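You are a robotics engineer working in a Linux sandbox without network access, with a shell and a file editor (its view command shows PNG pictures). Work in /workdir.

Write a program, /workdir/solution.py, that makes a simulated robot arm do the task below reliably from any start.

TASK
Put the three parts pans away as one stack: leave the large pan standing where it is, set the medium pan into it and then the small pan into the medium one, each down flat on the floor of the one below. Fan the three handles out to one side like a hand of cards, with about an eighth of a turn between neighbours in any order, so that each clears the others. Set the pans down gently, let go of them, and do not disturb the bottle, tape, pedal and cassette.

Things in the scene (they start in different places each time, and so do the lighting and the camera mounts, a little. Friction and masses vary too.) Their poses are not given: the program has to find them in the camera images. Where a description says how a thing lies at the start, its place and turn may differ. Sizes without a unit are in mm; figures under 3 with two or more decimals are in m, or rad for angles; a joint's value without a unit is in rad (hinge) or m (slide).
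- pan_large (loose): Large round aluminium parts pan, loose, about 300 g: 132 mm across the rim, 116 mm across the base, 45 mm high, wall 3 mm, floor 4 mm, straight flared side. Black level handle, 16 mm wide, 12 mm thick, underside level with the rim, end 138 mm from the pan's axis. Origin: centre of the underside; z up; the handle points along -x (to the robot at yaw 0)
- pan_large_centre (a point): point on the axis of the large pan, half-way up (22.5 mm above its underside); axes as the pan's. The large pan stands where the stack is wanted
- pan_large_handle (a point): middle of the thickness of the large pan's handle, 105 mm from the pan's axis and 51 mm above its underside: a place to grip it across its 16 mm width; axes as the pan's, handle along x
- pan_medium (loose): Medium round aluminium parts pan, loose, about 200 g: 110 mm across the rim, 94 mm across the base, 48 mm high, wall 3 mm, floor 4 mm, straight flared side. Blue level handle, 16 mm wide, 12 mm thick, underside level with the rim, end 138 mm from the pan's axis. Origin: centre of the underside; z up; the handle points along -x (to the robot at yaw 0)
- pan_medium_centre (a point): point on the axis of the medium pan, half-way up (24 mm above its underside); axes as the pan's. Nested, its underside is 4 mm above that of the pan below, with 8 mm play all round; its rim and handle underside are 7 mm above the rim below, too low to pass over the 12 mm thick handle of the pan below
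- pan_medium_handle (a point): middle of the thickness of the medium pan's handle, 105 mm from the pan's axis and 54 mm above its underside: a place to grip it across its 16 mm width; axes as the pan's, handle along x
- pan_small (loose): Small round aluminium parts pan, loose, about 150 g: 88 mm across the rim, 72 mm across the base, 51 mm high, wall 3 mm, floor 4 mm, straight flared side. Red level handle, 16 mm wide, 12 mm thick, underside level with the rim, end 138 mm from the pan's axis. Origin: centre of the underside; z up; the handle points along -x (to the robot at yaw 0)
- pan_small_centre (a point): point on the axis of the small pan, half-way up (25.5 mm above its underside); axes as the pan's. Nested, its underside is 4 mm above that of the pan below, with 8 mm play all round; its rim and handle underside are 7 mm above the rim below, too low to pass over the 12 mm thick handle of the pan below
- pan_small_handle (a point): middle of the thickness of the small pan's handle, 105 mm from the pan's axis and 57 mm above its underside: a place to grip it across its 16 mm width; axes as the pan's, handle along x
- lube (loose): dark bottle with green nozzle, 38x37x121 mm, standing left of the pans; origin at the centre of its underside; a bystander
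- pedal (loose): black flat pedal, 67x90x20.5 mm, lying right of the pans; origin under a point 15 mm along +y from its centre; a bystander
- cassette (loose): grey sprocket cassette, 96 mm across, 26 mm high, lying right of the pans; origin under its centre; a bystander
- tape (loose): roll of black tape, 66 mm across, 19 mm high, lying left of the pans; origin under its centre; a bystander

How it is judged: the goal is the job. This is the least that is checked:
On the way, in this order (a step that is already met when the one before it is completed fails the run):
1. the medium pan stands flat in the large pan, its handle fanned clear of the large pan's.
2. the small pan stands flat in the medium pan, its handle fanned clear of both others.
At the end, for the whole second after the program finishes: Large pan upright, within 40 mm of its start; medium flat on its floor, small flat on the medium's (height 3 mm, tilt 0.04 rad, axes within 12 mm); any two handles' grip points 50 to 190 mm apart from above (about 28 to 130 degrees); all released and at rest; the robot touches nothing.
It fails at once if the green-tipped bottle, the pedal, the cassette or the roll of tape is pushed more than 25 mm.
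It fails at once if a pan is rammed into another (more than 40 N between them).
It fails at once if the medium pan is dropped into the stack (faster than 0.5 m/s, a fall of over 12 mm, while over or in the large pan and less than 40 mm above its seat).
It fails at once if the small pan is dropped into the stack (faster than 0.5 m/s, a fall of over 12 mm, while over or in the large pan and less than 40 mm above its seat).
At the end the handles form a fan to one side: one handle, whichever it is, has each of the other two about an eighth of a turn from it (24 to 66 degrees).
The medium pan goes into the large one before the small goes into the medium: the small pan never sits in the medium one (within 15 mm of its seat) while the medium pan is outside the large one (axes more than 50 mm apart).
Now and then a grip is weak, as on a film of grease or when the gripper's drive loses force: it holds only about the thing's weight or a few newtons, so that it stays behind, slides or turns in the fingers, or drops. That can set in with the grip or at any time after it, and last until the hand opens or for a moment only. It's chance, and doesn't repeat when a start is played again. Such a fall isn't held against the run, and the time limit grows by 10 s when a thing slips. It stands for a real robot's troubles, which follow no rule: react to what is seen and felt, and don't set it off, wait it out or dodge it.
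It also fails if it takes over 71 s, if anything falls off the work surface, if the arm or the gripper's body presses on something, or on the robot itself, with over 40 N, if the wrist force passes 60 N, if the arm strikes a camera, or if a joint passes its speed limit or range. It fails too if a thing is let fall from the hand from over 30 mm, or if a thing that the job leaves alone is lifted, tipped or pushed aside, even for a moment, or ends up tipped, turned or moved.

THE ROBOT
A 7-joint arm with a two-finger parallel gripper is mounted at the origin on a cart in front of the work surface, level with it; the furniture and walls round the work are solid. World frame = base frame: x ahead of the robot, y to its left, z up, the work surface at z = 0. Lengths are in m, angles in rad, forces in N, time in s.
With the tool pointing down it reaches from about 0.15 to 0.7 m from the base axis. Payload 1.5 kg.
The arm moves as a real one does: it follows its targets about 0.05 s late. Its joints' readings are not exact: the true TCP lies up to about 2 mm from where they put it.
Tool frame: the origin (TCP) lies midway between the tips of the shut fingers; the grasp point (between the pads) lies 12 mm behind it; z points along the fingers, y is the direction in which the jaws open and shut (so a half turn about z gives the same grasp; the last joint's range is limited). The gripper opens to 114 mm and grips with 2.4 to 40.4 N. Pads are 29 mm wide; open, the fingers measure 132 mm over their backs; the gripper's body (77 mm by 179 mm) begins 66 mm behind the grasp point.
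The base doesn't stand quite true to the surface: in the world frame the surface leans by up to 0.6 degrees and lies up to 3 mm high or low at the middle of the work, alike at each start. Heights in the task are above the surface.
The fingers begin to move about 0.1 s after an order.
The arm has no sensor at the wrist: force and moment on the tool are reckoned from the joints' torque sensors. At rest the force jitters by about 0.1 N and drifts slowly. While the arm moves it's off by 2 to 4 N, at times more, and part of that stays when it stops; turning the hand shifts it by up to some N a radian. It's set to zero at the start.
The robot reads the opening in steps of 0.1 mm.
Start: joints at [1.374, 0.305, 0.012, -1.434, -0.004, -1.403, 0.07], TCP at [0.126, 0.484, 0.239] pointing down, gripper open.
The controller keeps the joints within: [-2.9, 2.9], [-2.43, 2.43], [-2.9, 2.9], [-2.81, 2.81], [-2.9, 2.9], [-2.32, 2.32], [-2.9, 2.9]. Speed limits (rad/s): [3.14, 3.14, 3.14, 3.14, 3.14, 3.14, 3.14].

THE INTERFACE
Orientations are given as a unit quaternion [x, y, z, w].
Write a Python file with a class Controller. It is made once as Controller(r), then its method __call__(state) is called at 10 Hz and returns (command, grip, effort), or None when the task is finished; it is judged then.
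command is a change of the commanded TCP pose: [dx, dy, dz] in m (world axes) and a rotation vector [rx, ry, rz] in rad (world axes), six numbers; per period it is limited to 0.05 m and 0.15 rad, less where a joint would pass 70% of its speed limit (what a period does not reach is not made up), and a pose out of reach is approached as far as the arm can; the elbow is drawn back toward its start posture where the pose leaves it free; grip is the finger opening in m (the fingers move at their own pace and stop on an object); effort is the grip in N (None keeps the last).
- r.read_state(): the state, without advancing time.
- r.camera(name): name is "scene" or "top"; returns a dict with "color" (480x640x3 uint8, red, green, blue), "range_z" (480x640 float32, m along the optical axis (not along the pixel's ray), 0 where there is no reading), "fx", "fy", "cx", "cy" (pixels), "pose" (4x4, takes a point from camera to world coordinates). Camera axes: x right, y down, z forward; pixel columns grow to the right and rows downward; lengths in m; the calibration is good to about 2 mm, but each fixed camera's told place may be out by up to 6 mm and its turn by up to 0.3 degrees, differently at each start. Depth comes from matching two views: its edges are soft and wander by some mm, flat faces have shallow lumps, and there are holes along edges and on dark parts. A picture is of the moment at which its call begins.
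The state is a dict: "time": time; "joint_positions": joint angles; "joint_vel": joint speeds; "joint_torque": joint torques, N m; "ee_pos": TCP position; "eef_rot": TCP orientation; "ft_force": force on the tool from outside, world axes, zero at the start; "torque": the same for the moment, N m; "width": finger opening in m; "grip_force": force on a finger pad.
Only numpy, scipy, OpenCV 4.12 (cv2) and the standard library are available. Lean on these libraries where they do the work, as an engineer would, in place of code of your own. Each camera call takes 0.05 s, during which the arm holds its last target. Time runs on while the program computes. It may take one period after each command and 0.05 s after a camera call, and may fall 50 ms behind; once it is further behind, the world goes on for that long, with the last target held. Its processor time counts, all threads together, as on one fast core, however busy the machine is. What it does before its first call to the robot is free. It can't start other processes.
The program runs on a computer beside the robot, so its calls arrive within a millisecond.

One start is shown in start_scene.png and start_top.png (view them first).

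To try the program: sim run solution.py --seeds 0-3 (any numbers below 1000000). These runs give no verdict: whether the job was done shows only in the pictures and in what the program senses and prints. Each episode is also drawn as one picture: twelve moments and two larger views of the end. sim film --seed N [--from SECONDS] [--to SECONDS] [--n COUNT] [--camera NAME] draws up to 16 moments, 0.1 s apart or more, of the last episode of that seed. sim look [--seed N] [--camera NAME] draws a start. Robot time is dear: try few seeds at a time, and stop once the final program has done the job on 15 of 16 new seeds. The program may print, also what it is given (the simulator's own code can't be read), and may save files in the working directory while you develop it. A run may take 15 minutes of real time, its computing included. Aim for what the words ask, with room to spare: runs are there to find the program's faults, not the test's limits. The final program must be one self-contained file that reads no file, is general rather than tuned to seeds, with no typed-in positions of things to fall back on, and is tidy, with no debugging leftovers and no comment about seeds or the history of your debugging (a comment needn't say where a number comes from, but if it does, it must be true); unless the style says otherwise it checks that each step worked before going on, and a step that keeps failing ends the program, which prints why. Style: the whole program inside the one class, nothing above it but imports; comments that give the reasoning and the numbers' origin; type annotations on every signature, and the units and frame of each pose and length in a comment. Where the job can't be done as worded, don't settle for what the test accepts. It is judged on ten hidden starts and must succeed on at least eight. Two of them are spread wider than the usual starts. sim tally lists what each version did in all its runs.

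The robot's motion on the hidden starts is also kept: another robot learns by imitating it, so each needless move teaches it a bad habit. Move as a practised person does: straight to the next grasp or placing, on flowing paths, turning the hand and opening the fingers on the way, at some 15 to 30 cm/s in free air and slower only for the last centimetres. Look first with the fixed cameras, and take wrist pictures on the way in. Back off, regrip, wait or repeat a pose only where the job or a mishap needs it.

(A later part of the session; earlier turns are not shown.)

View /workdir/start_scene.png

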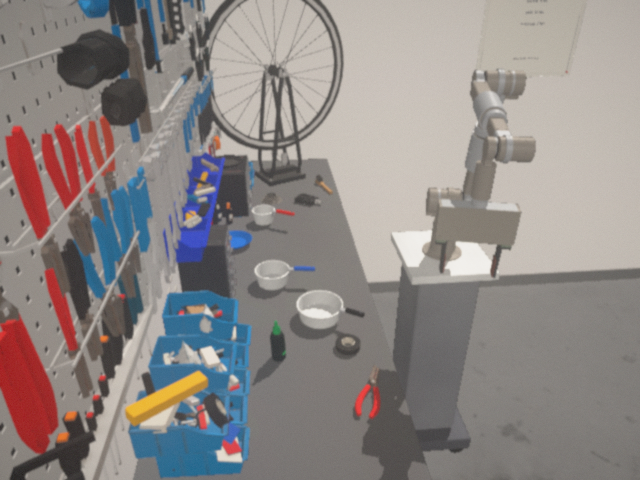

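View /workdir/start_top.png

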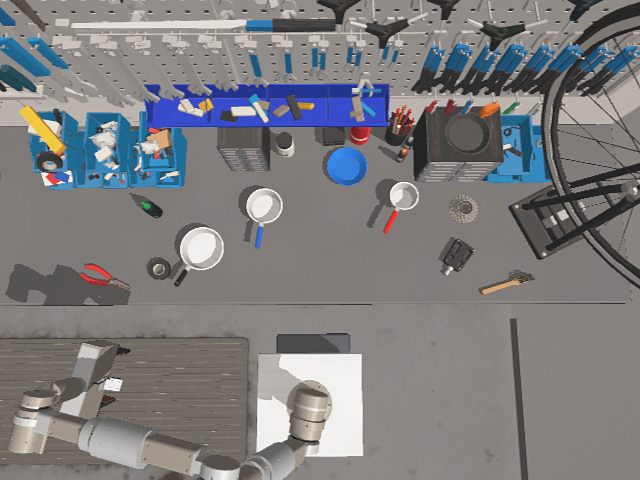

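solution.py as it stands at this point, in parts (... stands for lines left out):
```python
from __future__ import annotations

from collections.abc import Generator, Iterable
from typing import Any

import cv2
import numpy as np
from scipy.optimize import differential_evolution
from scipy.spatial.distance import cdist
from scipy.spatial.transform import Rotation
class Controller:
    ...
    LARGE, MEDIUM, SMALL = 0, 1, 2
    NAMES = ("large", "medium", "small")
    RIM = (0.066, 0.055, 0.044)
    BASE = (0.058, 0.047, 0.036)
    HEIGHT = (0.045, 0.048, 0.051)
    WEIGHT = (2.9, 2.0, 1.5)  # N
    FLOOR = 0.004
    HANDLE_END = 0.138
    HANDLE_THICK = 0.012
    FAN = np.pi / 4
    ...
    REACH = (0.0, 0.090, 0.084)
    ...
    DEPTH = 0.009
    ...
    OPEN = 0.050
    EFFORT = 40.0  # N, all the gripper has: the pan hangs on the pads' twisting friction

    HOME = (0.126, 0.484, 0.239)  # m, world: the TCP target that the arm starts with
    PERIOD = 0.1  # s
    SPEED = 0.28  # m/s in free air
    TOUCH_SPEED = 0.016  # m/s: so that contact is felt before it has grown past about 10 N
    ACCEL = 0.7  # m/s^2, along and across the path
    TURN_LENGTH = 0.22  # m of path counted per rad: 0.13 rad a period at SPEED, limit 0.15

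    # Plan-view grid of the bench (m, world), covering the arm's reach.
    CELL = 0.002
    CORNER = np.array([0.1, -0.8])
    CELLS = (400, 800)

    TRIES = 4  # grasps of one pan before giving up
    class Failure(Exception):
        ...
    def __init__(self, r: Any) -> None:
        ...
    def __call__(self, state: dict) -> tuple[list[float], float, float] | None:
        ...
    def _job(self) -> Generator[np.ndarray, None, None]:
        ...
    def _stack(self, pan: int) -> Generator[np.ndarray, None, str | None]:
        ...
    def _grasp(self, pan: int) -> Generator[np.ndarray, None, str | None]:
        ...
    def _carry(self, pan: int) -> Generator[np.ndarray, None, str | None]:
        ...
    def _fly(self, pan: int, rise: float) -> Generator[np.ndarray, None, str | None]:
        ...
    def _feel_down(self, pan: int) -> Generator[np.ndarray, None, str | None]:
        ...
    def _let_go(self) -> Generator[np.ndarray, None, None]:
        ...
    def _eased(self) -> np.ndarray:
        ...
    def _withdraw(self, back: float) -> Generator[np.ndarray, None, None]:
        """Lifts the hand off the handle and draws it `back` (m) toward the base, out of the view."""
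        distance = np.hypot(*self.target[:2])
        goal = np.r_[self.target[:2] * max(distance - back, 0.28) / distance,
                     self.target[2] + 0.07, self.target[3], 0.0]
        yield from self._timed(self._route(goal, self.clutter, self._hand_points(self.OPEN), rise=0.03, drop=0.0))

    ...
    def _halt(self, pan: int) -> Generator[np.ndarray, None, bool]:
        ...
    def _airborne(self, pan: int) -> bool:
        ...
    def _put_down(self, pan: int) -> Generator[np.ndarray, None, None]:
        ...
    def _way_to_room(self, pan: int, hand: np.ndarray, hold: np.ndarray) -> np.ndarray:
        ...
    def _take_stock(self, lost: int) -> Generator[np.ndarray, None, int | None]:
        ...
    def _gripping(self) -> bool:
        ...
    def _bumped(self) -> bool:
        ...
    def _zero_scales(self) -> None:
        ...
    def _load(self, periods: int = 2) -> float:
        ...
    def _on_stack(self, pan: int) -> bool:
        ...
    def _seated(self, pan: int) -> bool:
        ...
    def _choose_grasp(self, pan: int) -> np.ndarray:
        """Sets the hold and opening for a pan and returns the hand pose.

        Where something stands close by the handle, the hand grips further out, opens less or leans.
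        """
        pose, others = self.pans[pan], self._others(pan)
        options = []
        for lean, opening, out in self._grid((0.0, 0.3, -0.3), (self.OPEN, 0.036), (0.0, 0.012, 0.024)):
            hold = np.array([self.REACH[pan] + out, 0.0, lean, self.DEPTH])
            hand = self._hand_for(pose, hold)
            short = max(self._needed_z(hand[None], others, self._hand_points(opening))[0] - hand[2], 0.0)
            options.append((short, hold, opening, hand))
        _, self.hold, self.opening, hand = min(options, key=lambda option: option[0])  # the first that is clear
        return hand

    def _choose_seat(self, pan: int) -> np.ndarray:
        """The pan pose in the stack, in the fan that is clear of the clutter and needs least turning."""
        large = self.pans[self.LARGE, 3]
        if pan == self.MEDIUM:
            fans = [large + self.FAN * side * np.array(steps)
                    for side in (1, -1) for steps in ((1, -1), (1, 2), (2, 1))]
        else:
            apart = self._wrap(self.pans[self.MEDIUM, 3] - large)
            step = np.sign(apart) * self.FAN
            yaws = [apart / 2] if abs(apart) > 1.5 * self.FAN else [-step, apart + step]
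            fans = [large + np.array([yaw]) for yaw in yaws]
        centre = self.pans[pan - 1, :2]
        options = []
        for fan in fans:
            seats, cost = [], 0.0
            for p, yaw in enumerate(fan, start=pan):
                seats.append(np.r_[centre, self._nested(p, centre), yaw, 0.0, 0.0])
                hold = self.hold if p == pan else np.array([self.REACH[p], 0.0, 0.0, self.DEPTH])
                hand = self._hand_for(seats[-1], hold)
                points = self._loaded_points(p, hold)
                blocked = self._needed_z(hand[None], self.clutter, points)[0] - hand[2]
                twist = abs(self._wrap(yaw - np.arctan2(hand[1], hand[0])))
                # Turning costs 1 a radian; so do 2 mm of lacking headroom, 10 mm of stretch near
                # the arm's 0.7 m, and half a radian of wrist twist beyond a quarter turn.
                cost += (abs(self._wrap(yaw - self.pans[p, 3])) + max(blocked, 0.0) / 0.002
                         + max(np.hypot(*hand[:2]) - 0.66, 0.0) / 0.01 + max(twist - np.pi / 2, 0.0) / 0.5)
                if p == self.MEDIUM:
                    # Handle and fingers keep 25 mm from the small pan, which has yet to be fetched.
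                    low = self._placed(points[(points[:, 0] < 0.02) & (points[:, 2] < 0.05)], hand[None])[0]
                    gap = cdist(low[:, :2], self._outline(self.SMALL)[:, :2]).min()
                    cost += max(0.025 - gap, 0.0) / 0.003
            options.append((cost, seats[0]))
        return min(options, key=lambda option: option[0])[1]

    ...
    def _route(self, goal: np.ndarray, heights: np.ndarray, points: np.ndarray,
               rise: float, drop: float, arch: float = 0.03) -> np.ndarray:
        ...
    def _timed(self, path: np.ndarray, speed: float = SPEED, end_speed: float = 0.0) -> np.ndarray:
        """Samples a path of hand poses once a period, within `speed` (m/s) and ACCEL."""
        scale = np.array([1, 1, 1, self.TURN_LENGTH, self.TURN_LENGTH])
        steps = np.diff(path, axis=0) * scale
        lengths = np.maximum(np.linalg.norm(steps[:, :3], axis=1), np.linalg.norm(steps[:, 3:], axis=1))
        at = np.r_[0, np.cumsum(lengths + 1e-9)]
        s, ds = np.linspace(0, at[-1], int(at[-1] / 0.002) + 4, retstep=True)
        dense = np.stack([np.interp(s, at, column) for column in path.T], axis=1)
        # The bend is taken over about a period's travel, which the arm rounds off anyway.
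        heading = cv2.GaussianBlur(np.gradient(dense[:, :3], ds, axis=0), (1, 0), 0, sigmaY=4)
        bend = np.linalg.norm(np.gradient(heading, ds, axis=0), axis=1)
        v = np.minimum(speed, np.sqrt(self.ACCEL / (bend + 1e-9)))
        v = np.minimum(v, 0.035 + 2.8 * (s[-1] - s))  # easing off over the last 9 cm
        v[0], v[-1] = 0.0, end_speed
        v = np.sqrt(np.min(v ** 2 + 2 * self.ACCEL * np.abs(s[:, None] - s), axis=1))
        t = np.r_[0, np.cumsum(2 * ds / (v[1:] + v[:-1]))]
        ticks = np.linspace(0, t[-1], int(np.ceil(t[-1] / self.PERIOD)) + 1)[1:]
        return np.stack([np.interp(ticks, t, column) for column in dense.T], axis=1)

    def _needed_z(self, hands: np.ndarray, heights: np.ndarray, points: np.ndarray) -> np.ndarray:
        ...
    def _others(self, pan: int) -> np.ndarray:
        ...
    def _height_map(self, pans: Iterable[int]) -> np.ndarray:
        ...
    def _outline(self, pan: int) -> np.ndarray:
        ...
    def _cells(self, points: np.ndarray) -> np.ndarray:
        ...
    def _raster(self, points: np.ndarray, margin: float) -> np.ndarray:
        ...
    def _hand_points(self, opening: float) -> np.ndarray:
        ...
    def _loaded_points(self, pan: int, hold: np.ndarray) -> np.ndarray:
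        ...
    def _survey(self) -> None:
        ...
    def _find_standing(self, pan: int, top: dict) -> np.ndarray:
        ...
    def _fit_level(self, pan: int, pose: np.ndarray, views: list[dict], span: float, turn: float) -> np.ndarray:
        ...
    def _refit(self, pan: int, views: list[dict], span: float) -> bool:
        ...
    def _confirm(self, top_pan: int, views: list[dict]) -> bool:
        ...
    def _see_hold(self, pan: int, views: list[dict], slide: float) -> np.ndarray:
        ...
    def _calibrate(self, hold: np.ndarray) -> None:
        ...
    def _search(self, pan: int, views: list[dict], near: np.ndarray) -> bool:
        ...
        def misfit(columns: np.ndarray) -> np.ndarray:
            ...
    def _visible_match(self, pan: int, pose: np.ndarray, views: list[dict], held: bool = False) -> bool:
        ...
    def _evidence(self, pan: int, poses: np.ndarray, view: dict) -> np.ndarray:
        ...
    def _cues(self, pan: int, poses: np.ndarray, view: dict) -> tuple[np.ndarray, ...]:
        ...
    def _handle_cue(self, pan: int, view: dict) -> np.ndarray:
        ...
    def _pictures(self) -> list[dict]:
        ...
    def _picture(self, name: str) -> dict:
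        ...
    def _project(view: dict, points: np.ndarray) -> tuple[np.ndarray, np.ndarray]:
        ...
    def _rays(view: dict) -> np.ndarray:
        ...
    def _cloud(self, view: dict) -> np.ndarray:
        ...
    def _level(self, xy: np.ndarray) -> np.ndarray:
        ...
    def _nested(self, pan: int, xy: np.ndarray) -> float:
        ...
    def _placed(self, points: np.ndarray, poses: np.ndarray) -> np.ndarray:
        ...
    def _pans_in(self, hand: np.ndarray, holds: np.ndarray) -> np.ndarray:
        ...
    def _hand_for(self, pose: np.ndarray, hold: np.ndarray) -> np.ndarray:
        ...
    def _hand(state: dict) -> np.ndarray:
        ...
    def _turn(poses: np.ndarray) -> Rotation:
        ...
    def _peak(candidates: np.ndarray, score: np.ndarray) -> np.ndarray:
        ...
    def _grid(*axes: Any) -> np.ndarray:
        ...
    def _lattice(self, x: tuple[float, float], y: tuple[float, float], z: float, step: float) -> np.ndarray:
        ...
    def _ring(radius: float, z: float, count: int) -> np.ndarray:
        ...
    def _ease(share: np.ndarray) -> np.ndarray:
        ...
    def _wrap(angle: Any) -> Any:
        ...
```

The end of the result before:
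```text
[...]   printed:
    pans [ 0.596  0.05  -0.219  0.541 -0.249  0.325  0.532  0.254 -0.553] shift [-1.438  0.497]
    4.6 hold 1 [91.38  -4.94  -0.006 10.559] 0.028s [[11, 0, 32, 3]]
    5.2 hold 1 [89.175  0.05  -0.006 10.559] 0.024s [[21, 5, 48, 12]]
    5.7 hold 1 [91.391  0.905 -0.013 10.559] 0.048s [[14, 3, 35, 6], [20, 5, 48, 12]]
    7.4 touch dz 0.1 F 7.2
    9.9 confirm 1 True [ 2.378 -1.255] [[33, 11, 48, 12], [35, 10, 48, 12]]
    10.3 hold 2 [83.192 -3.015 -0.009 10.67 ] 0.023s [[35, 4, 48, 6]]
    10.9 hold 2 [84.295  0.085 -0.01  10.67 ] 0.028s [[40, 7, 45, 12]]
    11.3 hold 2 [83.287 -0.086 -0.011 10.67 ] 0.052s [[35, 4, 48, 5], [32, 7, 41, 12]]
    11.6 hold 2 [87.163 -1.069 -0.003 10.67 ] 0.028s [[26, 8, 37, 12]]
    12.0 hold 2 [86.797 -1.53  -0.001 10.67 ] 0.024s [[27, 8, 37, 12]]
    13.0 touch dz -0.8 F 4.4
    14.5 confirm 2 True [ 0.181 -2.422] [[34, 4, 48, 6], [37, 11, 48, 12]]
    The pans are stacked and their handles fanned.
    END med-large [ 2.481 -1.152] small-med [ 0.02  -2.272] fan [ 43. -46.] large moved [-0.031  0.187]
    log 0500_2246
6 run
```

```bash
cd /workdir; cat > dev/jv.py <<'E'
import pickle,numpy as np,glob,sys
np.set_printoptions(suppress=True,linewidth=200,precision=2)
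for f in sorted(glob.glob('dev/logs/*.pkl')):
    log=pickle.load(open(f,'rb'))['log'];v=np.array([l['joint_vel'] for l in log]);q=np.array([l['joint_positions'] for l in log]);i=abs(v).max(1).argmax()
    print(f,log[i]['time'].__round__(1),log[i]['tag'],v[i],'qmax',abs(q).max(0),'min|q4|',abs(q[:,3]).min().round(2))
    if len(sys.argv)>1 and sys.argv[1] in f:
        for l in log[max(i-12,0):i+10]:print('   %.2f'%l['time'],l['joint_positions'],l['joint_vel'],l['cmd'][3:],(l['ee_pos']-l['cmd'][:3])*1e3)
E
python3 dev/jv.py 1963
```

```bash
cd /workdir; sim film --seed 33 --from 2 --to 8 --n 12 --camera scene
```

```text
dev/logs/0500_2246.pkl 8.7 _grasp [ 0.61  0.08 -0.15  0.11  0.04 -0.03  1.76] qmax [1.37 0.62 0.57 2.01 0.25 1.4  1.27] min|q4| 1.41
dev/logs/1261_2205.pkl 4.5 _fly [-0.56 -0.25  0.22 -0.33 -0.24 -0.08 -1.8 ] qmax [1.37 0.72 0.33 1.93 0.2  1.4  1.56] min|q4| 1.32
dev/logs/1802_2211.pkl 4.9 _fly [-0.36  0.27 -0.01  0.26  0.52 -0.01  0.93] qmax [1.37 0.64 0.37 1.8  0.2  1.4  0.97] min|q4| 1.42
dev/logs/1963_2210.pkl 8.2 _grasp [ 1.07  0.17 -0.36  0.3  -0.4  -0.36  2.22] qmax [1.37 0.69 0.35 1.84 0.35 1.4  1.15] min|q4| 1.32
   7.03 [-0.45  0.47 -0.04 -1.78  0.34 -0.7  -0.98] [-0.03  0.02  0.04 -0.02 -0.01  0.04  0.01] [ 0.26 -0.3 ] [ 0.18 -0.07  1.95]
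   7.13 [-0.45  0.47 -0.03 -1.78  0.34 -0.69 -0.98] [-0.03  0.01  0.04 -0.01  0.    0.05 -0.  ] [ 0.26 -0.3 ] [ 1.03 -0.54  0.  ]
   7.23 [-0.45  0.47 -0.03 -1.78  0.34 -0.69 -0.98] [-0.02 -0.    0.02  0.   -0.01 -0.    0.02] [ 0.26 -0.3 ] [ 1.39 -0.68 -0.12]
   7.33 [-0.46  0.47 -0.03 -1.78  0.34 -0.69 -0.97] [-0.02  0.01  0.03 -0.01 -0.02  0.01  0.01] [ 0.26 -0.3 ] [ 0.88 -0.3  -0.62]
   7.43 [-0.46  0.47 -0.02 -1.78  0.34 -0.69 -0.97] [-0.02  0.    0.03 -0.01 -0.03  0.01  0.01] [ 0.26 -0.3 ] [ 0.48 -0.2  -4.68]
   7.53 [-0.46  0.47 -0.02 -1.78  0.33 -0.7  -0.97] [-0.01 -0.03  0.01 -0.   -0.04 -0.1   0.05] [ 0.26 -0.3 ] [ -0.84   0.41 -15.14]
   7.63 [-0.46  0.46 -0.02 -1.78  0.33 -0.71 -0.96] [ 0.   -0.16  0.    0.08 -0.09 -0.22  0.12] [ 0.26 -0.3 ] [ -3.78   0.54 -25.4 ]
   7.73 [-0.46  0.44 -0.02 -1.77  0.31 -0.74 -0.94] [ 0.04 -0.24 -0.04  0.16 -0.12 -0.33  0.22] [ 0.24 -0.29] [ -4.83  -8.82 -22.48]
   7.83 [-0.44  0.42 -0.04 -1.75  0.3  -0.77 -0.9 ] [ 0.27 -0.21 -0.19  0.05 -0.04 -0.2   0.38] [ 0.19 -0.28] [ -9.21 -26.82 -16.71]
   7.93 [-0.39  0.4  -0.06 -1.75  0.27 -0.78 -0.81] [ 0.65 -0.18 -0.16 -0.   -0.28 -0.11  1.23] [ 0.11 -0.26] [-12.85 -39.93 -13.13]
   8.03 [-0.31  0.39 -0.08 -1.75  0.23 -0.79 -0.66] [ 1.   -0.1  -0.3   0.03 -0.45 -0.08  1.81] [ 0.   -0.23] [-13.14 -43.95  -9.33]
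   8.13 [-0.2   0.38 -0.12 -1.74  0.18 -0.8  -0.45] [ 1.15 -0.01 -0.38  0.13 -0.51 -0.18  1.88] [-0.12 -0.19] [-11.55 -40.69  -5.89]
   8.23 [-0.08  0.39 -0.15 -1.72  0.14 -0.83 -0.23] [ 1.07  0.17 -0.36  0.3  -0.4  -0.36  2.22] [-0.24 -0.16] [ -9.59 -36.29  -1.32]
   8.33 [ 0.01  0.41 -0.18 -1.68  0.1  -0.88 -0.02] [ 0.83  0.26 -0.27  0.4  -0.28 -0.47  2.05] [-0.36 -0.12] [ -9.53 -35.06   0.31]
   8.43 [ 0.08  0.44 -0.2  -1.64  0.08 -0.93  0.17] [ 0.65  0.32 -0.17  0.48 -0.1  -0.54  1.86] [-0.49 -0.09] [ -9.74 -35.61   1.41]
   8.53 [ 0.14  0.47 -0.22 -1.59  0.08 -0.99  0.35] [ 0.51  0.35 -0.09  0.53  0.01 -0.57  1.7 ] [-0.6  -0.06] [-10.12 -37.28   2.83]
   8.63 [ 0.19  0.51 -0.22 -1.53  0.09 -1.04  0.51] [ 0.4   0.35 -0.02  0.54  0.13 -0.53  1.56] [-0.7  -0.03] [-10.11 -37.89   5.03]
   8.73 [ 0.22  0.54 -0.22 -1.48  0.11 -1.09  0.65] [ 0.32  0.33 -0.    0.47  0.15 -0.42  1.38] [-0.77 -0.01] [ -9.29 -35.25   8.05]
   8.83 [ 0.25  0.57 -0.22 -1.44  0.12 -1.12  0.77] [ 0.24  0.29  0.08  0.34  0.13 -0.19  1.02] [-0.81 -0.  ] [ -6.72 -28.29  11.19]
   8.93 [ 0.27  0.6  -0.21 -1.42  0.13 -1.12  0.85] [ 0.16  0.21  0.1   0.18  0.03 -0.05  0.61] [-0.81  0.  ] [ -2.57 -17.54  14.27]
   9.03 [ 0.28  0.62 -0.19 -1.41  0.13 -1.12  0.88] [ 0.09  0.15  0.12 -0.01 -0.05  0.11  0.21] [-0.81  0.  ] [-0.83 -6.76 16.14]
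   9.13 [ 0.29  0.63 -0.18 -1.41  0.13 -1.1   0.9 ] [-0.01  0.12  0.09 -0.06 -0.08  0.24  0.06] [-0.81  0.  ] [ 1.28  0.07 15.17]
dev/logs/2583_2243.pkl 8.0 _grasp [-0.04 -0.1   0.26 -0.12 -0.1   0.02 -1.02] qmax [1.37 0.58 0.37 1.94 0.18 1.4  1.14] min|q4| 1.44
dev/logs/3561_2207.pkl 5.2 _fly [-0.52  0.14  0.19  0.16  0.11 -0.09 -1.08] qmax [1.37 0.64 0.45 1.87 0.21 1.4  1.19] min|q4| 1.37
```

```text
picture: /workdir/pics/part_0_33.png
```

View /workdir/pics/part_0_33.png

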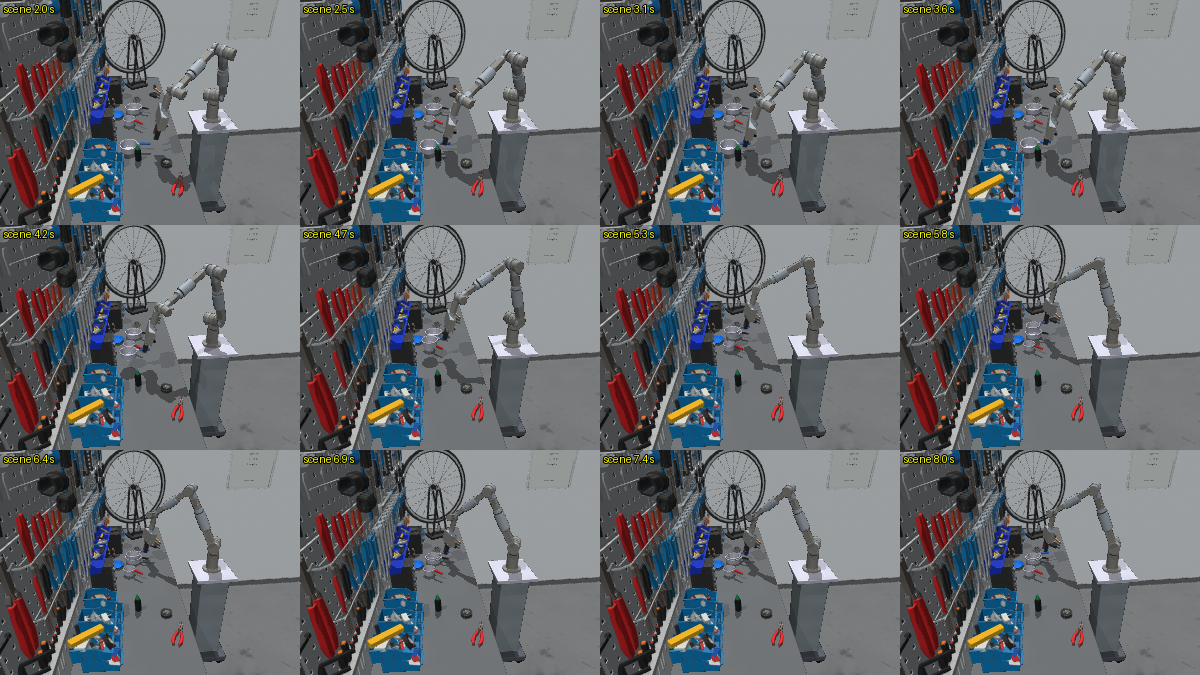

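```bash
cd /workdir; python3 - <<'E'
s=open('solution.py').read()
def rep(a,b):
    global s
    assert s.count(a)==1,a
    s=s.replace(a,b)
def between(a,b,new):
    global s
    i=s.index(a);j=s.index(b,i);s=s[:i]+new+s[j:]
between("        scale = np.array([1, 1, 1","        at = np.r_","""        steps = np.diff(path, axis=0)
        twists = np.diff(path[:, 3] - np.arctan2(path[:, 1], path[:, 0]))  # the last joint's share
        lengths = np.max([np.linalg.norm(steps[:, :3], axis=1), self.TWIST_LENGTH * np.abs(twists),
                          self.TURN_LENGTH * np.linalg.norm(steps[:, 3:], axis=1)], axis=0)
""")
rep("""    TURN_LENGTH = 0.22  # m of path counted per rad: 0.13 rad a period at SPEED, limit 0.15
""","""    # Turning counts as path (m per rad), so that no command is ever cut short. At SPEED
    # the hand turns 0.13 rad a period (0.15 allowed), the last joint 1.6 rad/s (2.2 allowed).
    TURN_LENGTH = 0.22
    TWIST_LENGTH = 0.175
""")
s=s.replace("key=lambda option: option[0]","key=itemgetter(0)")
rep("from typing import Any","from operator import itemgetter\nfrom typing import Any")
rep("rise=0.03, drop=0.0","rise=0.04, drop=0.0")
rep("""  # the first that is clear
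""","""  # the first that is clear
        if abs(hand[3] - np.arctan2(hand[1], hand[0])) > 2.7:  # rad; the last joint stops at 2.9
            raise self.Failure(f"the {self.NAMES[pan]} pan's handle points away, beyond the wrist's range")
""")
open('solution.py','w').write(s)
E
cat solution.py; awk 'length>120' solution.py
```

```text
from __future__ import annotations

from collections.abc import Generator, Iterable
from operator import itemgetter
from typing import Any

import cv2
import numpy as np
from scipy.optimize import differential_evolution
from scipy.spatial.distance import cdist
from scipy.spatial.transform import Rotation


class Controller:
    """Nests the medium and the small pan in the large one and fans their handles.

    Units are m, rad, s and N. Poses are in the world (base) frame:
      hand pose  [x, y, z, yaw, pitch]: the TCP; at pitch 0 the fingers point down and
                 the jaws shut across the direction `yaw`.
      pan pose   [x, y, z, yaw, pitch, roll]: the centre of the rim; the handle points
                 along the pan's -x; a positive pitch lowers the side away from it.
      hold       [reach, side, droop, depth]: the pan in the hand. Its axis lies `reach`
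                 along and `side` across the handle from the pads, it is pitched by `droop`
                 about the jaws' axis, and its handle's middle is `depth` behind the TCP.
    The job is one generator that yields a command in each control period.
    """

    # The pans, from the task's description (m).
    LARGE, MEDIUM, SMALL = 0, 1, 2
    NAMES = ("large", "medium", "small")
    RIM = (0.066, 0.055, 0.044)
    BASE = (0.058, 0.047, 0.036)
    HEIGHT = (0.045, 0.048, 0.051)
    WEIGHT = (2.9, 2.0, 1.5)  # N
    FLOOR = 0.004
    HANDLE_END = 0.138
    HANDLE_THICK = 0.012
    FAN = np.pi / 4

    # Grip distance from the pan's axis (m). Near, so that the weight has little lever to
    # turn the pan in the pads, but with the 29 mm pads 9 mm outside the rim below.
    REACH = (0.0, 0.090, 0.084)
    # The pads take the middle of the handle 9 mm above the tips (m), which puts the tips
    # 3 mm under it: the surface's height is only known to 3 mm.
    DEPTH = 0.009
    # Opening (m): 17 mm each side of the handle for the cameras' error, and still 20 mm
    # from the next handle of the fan.
    OPEN = 0.050
    EFFORT = 40.0  # N, all the gripper has: the pan hangs on the pads' twisting friction

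    HOME = (0.126, 0.484, 0.239)  # m, world: the TCP target that the arm starts with
    PERIOD = 0.1  # s
    SPEED = 0.28  # m/s in free air
    TOUCH_SPEED = 0.016  # m/s: so that contact is felt before it has grown past about 10 N
    ACCEL = 0.7  # m/s^2, along and across the path
    # Turning counts as path (m per rad), so that no command is ever cut short. At SPEED
    # the hand turns 0.13 rad a period (0.15 allowed), the last joint 1.6 rad/s (2.2 allowed).
    TURN_LENGTH = 0.22
    TWIST_LENGTH = 0.175

    # Plan-view grid of the bench (m, world), covering the arm's reach.
    CELL = 0.002
    CORNER = np.array([0.1, -0.8])
    CELLS = (400, 800)

    TRIES = 4  # grasps of one pan before giving up

    class Failure(Exception):
        """A step that cannot be made to work; the message says why."""

    def __init__(self, r: Any) -> None:
        self.robot = r
        self.state: dict = {}
        self.target = np.zeros(5)  # hand pose last commanded
        self.opening = self.OPEN
        self.wrenches: list[np.ndarray] = []  # force (N) and moment (N m), tool axes, one a period
        self.pushes: list[float] = []  # N, upward force on the tool, one a period
        self.scales = np.zeros(6)  # turns a wrench into the weight (N) hanging at a pan's place
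        self.tare = 0.0  # N, what the scales read for the empty hand
        self.camera_shift = {"top": np.zeros(3), "scene": np.zeros(3)}  # m, world
        # Grey levels by which a rim stands out: typical values, until the survey has measured them.
        self.contrast = {"top": 80.0, "scene": 35.0}
        self.surface = np.zeros(3)  # z = surface . (x, y, 1)
        self.front = 0.0  # m, world x of the bench's near edge
        self.clutter = np.zeros(self.CELLS, np.float32)  # m, world z of all but the pans
        self.pans = np.zeros((3, 6))  # pan poses, as last seen
        self.hold = np.zeros(4)
        self.seat = np.zeros(6)  # pan pose in the stack that the held pan is bound for
        self.small_covered = False  # the medium pan came down on the small one, which may have moved
        self.job = self._job()

    def __call__(self, state: dict) -> tuple[list[float], float, float] | None:
        self.state = state
        to_tool = Rotation.from_quat(state["eef_rot"]).inv()
        self.wrenches.append(to_tool.apply([state["ft_force"], state["torque"]]).ravel())
        self.pushes.append(state["ft_force"][2])
        try:
            pose = next(self.job)
        except StopIteration:
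            return None
        except self.Failure as why:
            print(f"Stopped: {why}")
            return None
        turn = (self._turn(pose) * self._turn(self.target).inv()).as_rotvec()
        command = [*(pose - self.target)[:3], *turn]
        self.target = pose.copy()
        return command, self.opening, self.EFFORT

    # ------------------------------------------------------------------ the job

    def _job(self) -> Generator[np.ndarray, None, None]:
        """Stacks the pans in order; whatever goes wrong, it looks again and takes it up anew."""
        self.target = np.r_[self.HOME, self._hand(self.state)[3], 0.0]
        self._survey()
        tries = [0, 0, 0]
        pan = self.MEDIUM
        while pan is not None:
            tries[pan] += 1
            if tries[pan] > self.TRIES:
                raise self.Failure(f"the {self.NAMES[pan]} pan is not in place after {self.TRIES} tries")
            trouble = yield from self._stack(pan)
            if trouble is None and pan == self.MEDIUM:
                if not self.small_covered:
                    pan = self.SMALL  # the medium pan is checked once the arm is out of the way
                    continue
                trouble = "it had been lying on the small pan"
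            if trouble is None:
                yield from self._withdraw(0.07)
                if self._confirm(self.SMALL, self._pictures()):
                    break
                trouble = "the stack does not look right"
            print(f"{self.state['time']:.1f} s, {self.NAMES[pan]} pan: {trouble}; looking again")
            pan = yield from self._take_stock(pan)
        print("The pans are stacked and their handles fanned.")

    def _stack(self, pan: int) -> Generator[np.ndarray, None, str | None]:
        """Takes a pan by its handle and sets it into the stack. Returns what went wrong, if anything."""
        trouble = yield from self._grasp(pan)
        if trouble is None:
            trouble = yield from self._carry(pan)
        yield from self._let_go()
        return trouble

    def _grasp(self, pan: int) -> Generator[np.ndarray, None, str | None]:
        """Comes down over the handle and shuts the fingers on it."""
        grasp = self._choose_grasp(pan)
        # The last 22 mm are straight down, from where the tips are 7 mm above the handle.
        path = self._route(grasp, self._height_map(range(3)), self._hand_points(self.opening),
                           rise=0.022, drop=0.022)
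        for pose in self._timed(path):
            yield pose
            if np.linalg.norm((pose - grasp)[:3]) < 0.04 and self._bumped():
                return "the fingers came down on something"
        # The fingers start 0.1 s after the order and need 0.3 s. Meanwhile the arm settles,
        # and from here it leaves the stack in view.
        self.opening = 0.0
        yield self.target
        if pan == self.SMALL and not self._on_stack(pan) and not self._confirm(self.MEDIUM, self._pictures()):
            return "the medium pan does not look seated"
        self._zero_scales()
        for _ in range(2):
            for _ in range(7):
                width = self.state["width"]
                yield self.target
                if self._gripping() or (width < 0.03 and abs(width - self.state["width"]) < 0.001):
                    break
            if self._gripping():
                self.hold[3] += self.target[2] - self.state["ee_pos"][2]  # the arm settles up to 3 mm low
                self._calibrate(self._see_hold(pan, [self._picture("top")], 0.012))
                return None
            if self.state["width"] < 0.011:
                return "the fingers missed the handle"
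            yield from self._let_go()  # a weak grip is taken afresh
            self.opening = 0.0
        return "no firm grip on the handle"

    def _carry(self, pan: int) -> Generator[np.ndarray, None, str | None]:
        """Carries the held pan to the stack and lowers it until it stands."""
        self.seat = self._choose_seat(pan)
        for rise in (0.015, 0.0):  # m: off the bench; on a second go it is in the air already
            trouble = yield from self._fly(pan, rise)
            if trouble is None:
                trouble = yield from self._feel_down(pan)
            if trouble is None:
                self.pans[pan] = self.seat
                return None
            seen = yield from self._halt(pan)
            if self.state["width"] < 0.008:
                return "it fell from the fingers"
            # A pan that turned a little and now holds is levelled by leaning the hand.
            if not (seen and self._gripping() and self._airborne(pan) and abs(self.hold[2]) < 0.45):
                break
        yield from self._put_down(pan)
        return trouble

    def _fly(self, pan: int, rise: float) -> Generator[np.ndarray, None, str | None]:
        """Lifts the pan by `rise` (m), swings it over and sinks it to 6 mm above its seat.

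        On the way it feels for the pan's weight and looks how the pan sits in the hand.
        """
        goal = self._hand_for(self.seat, self.hold)
        # The drop is vertical from where the pan's underside is 5 mm above the rim below.
        path = self._route(goal + [0, 0, 0.006, 0, 0], self._others(pan), self._loaded_points(pan, self.hold),
                           rise=rise, drop=self.HEIGHT[pan - 1] - self.FLOOR - 0.001, arch=0.018)
        poses = self._timed(path, end_speed=self.TOUCH_SPEED)
        to_go = np.linalg.norm(poses[:, :2] - goal[:2], axis=1)
        # A first glance checks that the pan came up with the hand, which lags by 2 periods.
        lifted = int(np.argmax(poses[:, 2] > self.target[2] + rise)) + 2
        # Both cameras measure it near the stack, when little turning is left that could
        # change their error in the hand's frame.
        measure = max(lifted, int(np.argmax((to_go < 0.18) & (np.abs(poses[:, 3] - goal[3]) < 0.35))))
        views, shift, applied, looked = [], np.zeros(5), np.zeros(5), -3
        most = np.array([0.003, 0.003, 0.003, 0.0, 0.03])  # m and rad a period, to ease a correction in
        for i, pose in enumerate(poses):
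            applied += np.clip(shift - applied, -most, most)
            yield pose + applied
            if not self._gripping():
                return "the grip gave way"
            if to_go[i] < 0.01 and self._bumped():
                return "it came down on something"
            # The weight is felt too coarsely to stop for, so a doubt only calls for a glance.
            doubt = i > lifted and i >= looked + 3 and self._load() < 0.5 * self.WEIGHT[pan]
            if i == measure:  # one picture a period keeps the motion even
                views = [self._picture("top")]
            elif i == measure + 1 or i == lifted < measure - 1 or doubt:
                looked = i
                views.append(self._picture("scene"))
                hold = self._see_hold(pan, views, 0.012)
                turned = abs(hold[2] - self.hold[2])
                if turned > 0.11:  # rad: its far edge is 15 mm lower, half the room that the arch leaves
                    return "it moved in the fingers"
                if len(views) == 2:
                    self._calibrate(hold)
                    if turned > 0.045:  # rad: more than the fit's scatter
                        self.hold[2] = hold[2]
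                    shift = self._hand_for(self.seat, self.hold) - goal
                views = []
        return None

    def _feel_down(self, pan: int) -> Generator[np.ndarray, None, str | None]:
        """Lowers the pan the last millimetres, until it is felt to stand."""
        expected = self._hand_for(self.seat, self.hold)[2]
        hanging = np.median(self.pushes[-8:])
        while self.target[2] > expected - 0.012:  # m: twice the errors of bench height and arm
            yield self.target - [0, 0, self.TOUCH_SPEED * self.PERIOD, 0, 0]
            # The force jitters by 1 N in motion: a light push counts if the weight is gone too.
            push = self.pushes[-1] - hanging
            if push > 6.5 or (push > 3.5 and self._load(1) < 0.3 * self.WEIGHT[pan]):
                return None
        return "it was not felt to stand"

    def _let_go(self) -> Generator[np.ndarray, None, None]:
        """Opens the fingers until they are 7 mm clear of the handle on each side."""
        self.opening = self.OPEN
        pose = self._eased()
        for _ in range(15):
            yield pose
            if self.state["width"] > 0.030:
                return
        raise self.Failure("the gripper does not open")

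    def _eased(self) -> np.ndarray:
        """The target without its downward lead on the arm, so that a press stops growing."""
        return np.r_[self.target[:2], max(self.target[2], self.state["ee_pos"][2]), self.target[3:]]

    def _withdraw(self, back: float) -> Generator[np.ndarray, None, None]:
        """Lifts the hand off the handle and draws it `back` (m) toward the base, out of the view."""
        distance = np.hypot(*self.target[:2])
        goal = np.r_[self.target[:2] * max(distance - back, 0.28) / distance,
                     self.target[2] + 0.07, self.target[3], 0.0]
        yield from self._timed(self._route(goal, self.clutter, self._hand_points(self.OPEN), rise=0.04, drop=0.0))

    # ------------------------------------------------------------------ mishaps

    def _halt(self, pan: int) -> Generator[np.ndarray, None, bool]:
        """Stops the arm and finds by sight how the pan hangs now; False if that stays in doubt."""
        pose = self._eased()
        for _ in range(3):
            yield pose
        views = self._pictures()
        self.hold = self._see_hold(pan, views, self.HANDLE_END - self.hold[0])
        yield self.target
        return self._visible_match(pan, self._pans_in(views[0]["hand"], self.hold[None])[0], views, held=True)

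    def _airborne(self, pan: int) -> bool:
        """Whether the held pan hangs 5 mm clear of everything."""
        touch = self._needed_z(self.target[None], self._others(pan), self._loaded_points(pan, self.hold))
        return bool(self.target[2] > touch[0] + 0.005)

    def _put_down(self, pan: int) -> Generator[np.ndarray, None, None]:
        """Stands a slipping pan down close by, to be gripped anew; in the stack if it is nearly there."""
        level = np.r_[self.hold[:2], -self.target[4], self.hold[3]]  # the hold once the pan stands flat
< truncated lines 293-610 >
...MES[pan]} pan")
        return pose

    def _fit_level(self, pan: int, pose: np.ndarray, views: list[dict], span: float, turn: float) -> np.ndarray:
        """The best pose for a level pan within `span` (m) and `turn` (rad) of `pose`."""
        for half, step in ((span, 0.002), (0.003, 0.0006)):
            moves = np.arange(-half, half + 1e-9, step)
            poses = pose + self._grid(moves, moves, *[[0.0]] * 4)
            pose = self._peak(poses, sum(self._cues(pan, poses, view)[0].sum(axis=1) for view in views))
        poses = pose + self._grid(*[[0.0]] * 3, np.arange(-turn, turn, 0.015), [0.0], [0.0])
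        score = sum(self._cues(pan, poses, view)[1].sum(axis=1) for view in views)
        return self._peak(poses, score) if score.max() > 3.0 else pose  # a hidden handle tells nothing

    def _refit(self, pan: int, views: list[dict], span: float) -> bool:
        """Updates the pose of a level pan that may have moved by `span` (m); False if it isn't there."""
        pose = self._fit_level(pan, self.pans[pan], views, span, 0.3 + 10 * span)
        found = self._visible_match(pan, pose, views)
        if found:
            self.pans[pan] = pose
        return found

    def _confirm(self, top_pan: int, views: list[dict]) -> bool:
        """Whether the views show a pan seated in the stack; updates it and the pan below."""
        self._refit(top_pan - 1, views, 0.008)
        return self._refit(top_pan, views, 0.012) and self._seated(top_pan)

    def _see_hold(self, pan: int, views: list[dict], slide: float) -> np.ndarray:
        """The hold that best explains the views, if the pan may have slid out by `slide` (m)."""
        droops = np.r_[-0.09:0.3:0.03, 0.3:1.35:0.06]  # rad; at 1.2 the pan hangs plumb
        holds = self.hold + self._grid(np.arange(-0.012, slide + 1e-6, 0.003),
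                                       np.linspace(-0.012, 0.012, 9), droops, [0.0])
        fine = np.linspace(-1, 1, 7)
        for _ in range(2):
            score = sum(self._evidence(pan, self._pans_in(view["hand"], holds), view) for view in views)
            # The arm hides the rim, or its shadow does: without evidence the hold stays as it was.
            change = np.abs(holds - self.hold)
            score -= np.sum((change[:, :2] / [slide / 2.5, 0.004]) ** 2, axis=1) / 2
            score -= 4.0 * np.minimum(change[:, 2] / 0.15, 1.0)
            hold = self._peak(holds, score)
            holds = hold + self._grid(0.003 * fine, 0.003 * fine, 0.03 * fine, [0.0])
        return hold

    def _calibrate(self, hold: np.ndarray) -> None:
        """Takes over a hold as seen. The jaws centre the handle, so its `side` is the cameras' error."""
        error = hold[1] * np.array([-np.sin(self.target[3]), np.cos(self.target[3]), 0.0])  # m, world
        for shift in self.camera_shift.values():
            shift -= error
        self.pans[:, :3] -= error
        self.seat[:3] -= error
        self.clutter = np.roll(self.clutter, np.rint(-error[:2] / self.CELL).astype(int), axis=(0, 1))
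        self.hold[:2] = hold[0], 0.0

    def _search(self, pan: int, views: list[dict], near: np.ndarray) -> bool:
        """Finds a pan, perhaps leaning on another, by `near` (x, y in m, world); False if it can't."""
        top = views[0]
        rng = np.random.default_rng(0)
        rays = self._rays(top)[self._handle_cue(pan, top) > 0.5]
        eye = top["pose"][:3, 3]
        count = 40000
        # Guesses: some point of the handle lies on the ray of a pixel of its colour.
        spots = eye + rays * ((0.06 - eye[2]) / rays[:, 2:])
        free = self.clutter[tuple(self._cells(spots).T)] < 0.06  # not part of the fixed clutter
        rays = rays[free & (np.linalg.norm(spots[:, :2] - near, axis=1) < 0.3)]
        if len(rays) == 0:
            return False
        rays = rays[rng.integers(len(rays), size=count)]
        spots = eye + rays * ((rng.uniform(0.005, 0.12, (count, 1)) - eye[2]) / rays[:, 2:])
        poses = np.c_[spots, rng.uniform(-np.pi, np.pi, count), rng.normal(0, 0.25, (count, 2)).clip(-0.8, 0.8)]
        reach = np.outer(rng.uniform(self.RIM[pan] + 0.015, self.HANDLE_END, count), [1, 0, 0])
        poses[:, :3] += self._turn(poses).apply(reach - [0, 0, 0.009])

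        def misfit(columns: np.ndarray) -> np.ndarray:
            return -sum(self._evidence(pan, columns.T, view) for view in views)

        costs = np.concatenate([misfit(part.T) for part in np.array_split(poses, 8)])
        best = poses[np.argsort(costs)[:150]]
        bounds = np.c_[best.min(axis=0), best.max(axis=0)] + np.outer([0.02] * 3 + [0.3] * 3, [-1, 1])
        pose = differential_evolution(misfit, bounds, init=best, maxiter=120, tol=1e-3, polish=False,
                                      strategy="randtobest1bin", recombination=0.9,
                                      vectorized=True, updating="deferred", rng=rng).x
        found = self._visible_match(pan, pose, views)
        if found:
            self.pans[pan] = pose
        return found

    def _visible_match(self, pan: int, pose: np.ndarray, views: list[dict], held: bool = False) -> bool:
        """Whether a pan shows where a pan pose puts it, as far as the arm leaves it in sight.

        The top view comes first. The handle of a held pan is behind the fingers and is let off.
        """
        sums = np.array([[cue.sum() for cue in self._cues(pan, pose[None], view)] for view in views])
        rim, handle, rim_seen, handle_seen = sums.T
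        # A plain rim scores 0.75 a point and a wrong place up to 0.25. The scene view is not
        # held to that by itself, since a rim in shadow all but vanishes from it.
        return bool(rim_seen.sum() >= 16 and rim.sum() > 0.33 * rim_seen.sum()
                    and (rim_seen[0] < 16 or rim[0] > 0.28 * rim_seen[0])
                    and (held or handle.sum() >= 0.45 * (handle_seen.sum() - 4)))

    def _evidence(self, pan: int, poses: np.ndarray, view: dict) -> np.ndarray:
        """For each pan pose, how many of the model's points a view bears out, less those it refutes."""
        rim, handle, _, _ = self._cues(pan, poses, view)
        # Depth is too soft to place a pan, but tells in any light where there is none: a ray
        # through these points inside it meets metal within 65 mm.
        pixels, distance = self._project(view, self._placed(self._ring(self.RIM[pan] / 2, -self.HEIGHT[pan] / 2, 12), poses))
        empty = cv2.remap(view["range_z"], pixels, None, cv2.INTER_NEAREST) > distance + 0.065
        return rim.sum(axis=1) + handle.sum(axis=1) - empty.sum(axis=1)

    def _cues(self, pan: int, poses: np.ndarray, view: dict) -> tuple[np.ndarray, ...]:
        """For each pan pose: the cues (0 to 1) at 48 rim and 12 handle points, and which are in sight."""
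        line = np.linspace(-self.RIM[pan] - 0.018, 0.005 - self.HANDLE_END, 12)  # past the bare neck
        model = np.vstack([self._ring(self.RIM[pan] - 0.001, 0.0, 48), np.c_[line, 0 * line, 0 * line + 0.009]])
        pixels, distance = self._project(view, self._placed(model, poses))
        depth = cv2.remap(view["range_z"], pixels, None, cv2.INTER_NEAREST)
        seen = (depth == 0) | (depth > distance - 0.045)  # else something stands in front
        rim = cv2.remap(view["rim"], pixels, None, cv2.INTER_LINEAR) * seen
        handle = cv2.remap(self._handle_cue(pan, view), pixels, None, cv2.INTER_LINEAR) * seen
        return rim[:, :48], handle[:, 48:], seen[:, :48], seen[:, 48:]

    def _handle_cue(self, pan: int, view: dict) -> np.ndarray:
        """An image (0 to 1) of a pan's handle colour, blurred so that it peaks on the handle's middle."""
        if pan not in view:
            red, green, blue = cv2.split(view["color"].astype(np.float32))
            # A handle is about 5 pixels wide: what is 11 wide (a bowl, a bin, a cabinet) is dropped.
            broad = cv2.getStructuringElement(cv2.MORPH_ELLIPSE, (11, 11))
            if pan == self.LARGE:
                # Black is told from shadow by standing at about a handle's height.
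                value = cv2.max(cv2.max(red, green), blue)
                darker = cv2.morphologyEx(value, cv2.MORPH_BLACKHAT, broad) / (value + 20)
                z = view["pose"][2, 3] + view["range_z"] * self._rays(view)[..., 2]
                cue = (darker - 0.15) / 0.4 * ((np.abs(z - 0.05) < 0.03) | (view["range_z"] == 0))
            else:
                # A ratio, so that a handle in the arm's shadow keeps its colour.
                own, rest = (blue, cv2.max(red, green)) if pan == self.MEDIUM else (red, cv2.max(green, blue))
                cue = (cv2.morphologyEx(np.maximum(own - rest, 0) / (own + 20), cv2.MORPH_TOPHAT, broad) - 0.12) / 0.2
            view[pan] = cv2.GaussianBlur(np.clip(cue, 0, 1).astype(np.float32), (0, 0), 1.2)
        return view[pan]

    def _pictures(self) -> list[dict]:
        """A top and a scene view."""
        return [self._picture("top"), self._picture("scene")]

    def _picture(self, name: str) -> dict:
        """A camera's picture with its corrected pose, the hand pose of that moment and the rim cue."""
        hand = self._hand(self.robot.read_state())
        view = dict(self.robot.camera(name), hand=hand)
        view["pose"] = np.array(view["pose"])
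        view["pose"][:3, 3] += self.camera_shift[name]
        # A rim is a thin white line.
        red, green, blue = cv2.split(view["color"])
        lines = cv2.morphologyEx(cv2.min(cv2.min(red, green), blue), cv2.MORPH_TOPHAT,
                                 cv2.getStructuringElement(cv2.MORPH_ELLIPSE, (5, 5)))
        view["rim"] = np.minimum(lines.astype(np.float32) / self.contrast[name], 1.0)
        return view

    @staticmethod
    def _project(view: dict, points: np.ndarray) -> tuple[np.ndarray, np.ndarray]:
        """Pixels (column, row) and depths (m) of world points (m)."""
        local = ((points - view["pose"][:3, 3]) @ view["pose"][:3, :3]).astype(np.float32)
        pixels = np.stack([local[..., 0] / local[..., 2] * view["fx"] + view["cx"],
                           local[..., 1] / local[..., 2] * view["fy"] + view["cy"]], axis=-1)
        return pixels.astype(np.float32, copy=False), local[..., 2]

    @staticmethod
    def _rays(view: dict) -> np.ndarray:
        """Each pixel's ray in world axes, scaled to 1 m of depth."""
        rows, columns = view["range_z"].shape
        right, down, ahead = view["pose"][:3, :3].T.astype(np.float32)
        x = ((np.arange(columns) - view["cx"]) / view["fx"]).astype(np.float32)
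        y = ((np.arange(rows) - view["cy"]) / view["fy"]).astype(np.float32)
        return x[None, :, None] * right + (y[:, None, None] * down + ahead)

    def _cloud(self, view: dict) -> np.ndarray:
        """The world points (m) of the pixels that have a depth."""
        valid = view["range_z"] > 0
        return view["pose"][:3, 3] + self._rays(view)[valid] * view["range_z"][valid][:, None]

    # ------------------------------------------------------------------ geometry

    def _level(self, xy: np.ndarray) -> np.ndarray:
        """World z (m) of the bench at world x, y (m)."""
        return xy @ self.surface[:2] + self.surface[2]

    def _nested(self, pan: int, xy: np.ndarray) -> float:
        """World z (m) of a pan's rim in a stack at world x, y (m)."""
        return float(self._level(xy)) + pan * self.FLOOR + self.HEIGHT[pan]

    def _placed(self, points: np.ndarray, poses: np.ndarray) -> np.ndarray:
        """Points of a hand's or pan's own frame in the world (m), once for each of the poses."""
        return poses[:, None, :3] + points @ self._turn(poses).as_matrix().transpose(0, 2, 1)

    def _pans_in(self, hand: np.ndarray, holds: np.ndarray) -> np.ndarray:
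        """The pan poses that a hand pose gives with each of the holds."""
        poses = np.zeros((len(holds), 6))
        poses[:, 3], poses[:, 4] = hand[3], hand[4] + holds[:, 2]
        pads = hand[:3] + np.outer(holds[:, 3], self._turn(hand).apply([0, 0, 1]))
        poses[:, :3] = pads + self._turn(poses).apply(np.c_[holds[:, :2], np.full(len(holds), -self.HANDLE_THICK / 2)])
        return poses

    def _hand_for(self, pose: np.ndarray, hold: np.ndarray) -> np.ndarray:
        """The hand pose that puts a pan with this hold at a pan pose."""
        # The yaw is counted from the bearing, so that the wrist never turns the long way round.
        bearing = np.arctan2(pose[1], pose[0])
        hand = np.r_[0.0, 0.0, 0.0, bearing + self._wrap(pose[3] - bearing), pose[4] - hold[2]]
        pads = pose[:3] - self._turn(pose).apply([hold[0], hold[1], -self.HANDLE_THICK / 2])
        hand[:3] = pads - self._turn(hand).apply([0, 0, hold[3]])
        return hand

    @staticmethod
    def _hand(state: dict) -> np.ndarray:
        """The measured hand pose."""
        x, y, z = Rotation.from_quat(state["eef_rot"]).apply([1, 0, 0])
        return np.r_[state["ee_pos"], np.arctan2(y, x), -np.arcsin(z)]

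    @staticmethod
    def _turn(poses: np.ndarray) -> Rotation:
        """The rotation of one or more hand or pan poses."""
        return Rotation.from_euler("ZYX"[:poses.shape[-1] - 3], poses[..., 3:])

    @staticmethod
    def _peak(candidates: np.ndarray, score: np.ndarray) -> np.ndarray:
        """The best of a grid of candidates, refined by a weighted mean over 3 steps round it."""
        apart = np.abs(candidates - candidates[score.argmax()])
        near = np.all(apart <= 3.5 * np.where(apart > 1e-9, apart, 1.0).min(axis=0), axis=1)
        return np.average(candidates[near], axis=0, weights=np.exp(2.0 * (score[near] - score.max())))

    @staticmethod
    def _grid(*axes: Any) -> np.ndarray:
        """Every combination of the axes' values, one to a row."""
        return np.stack(np.meshgrid(*axes, indexing="ij"), axis=-1).reshape(-1, len(axes))

    def _lattice(self, x: tuple[float, float], y: tuple[float, float], z: float, step: float) -> np.ndarray:
        """Points at most `step` apart over a level rectangle (all in m)."""
        return self._grid(*[np.linspace(a, b, int(np.ceil((b - a) / step)) + 1) for a, b in (x, y)], [z])

    @staticmethod
    def _ring(radius: float, z: float, count: int) -> np.ndarray:
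        """Points on a level circle about the z axis (m)."""
        angles = np.linspace(0, 2 * np.pi, count, endpoint=False)
        return np.c_[radius * np.cos(angles), radius * np.sin(angles), np.full(count, z)]

    @staticmethod
    def _ease(share: np.ndarray) -> np.ndarray:
        """A smooth step from 0 to 1."""
        share = np.clip(share, 0, 1)
        return share * share * (3 - 2 * share)

    @staticmethod
    def _wrap(angle: Any) -> Any:
        """An angle (rad) brought into -pi to pi."""
        return (angle + np.pi) % (2 * np.pi) - np.pi
        pixels, distance = self._project(view, self._placed(self._ring(self.RIM[pan] / 2, -self.HEIGHT[pan] / 2, 12), poses))
```

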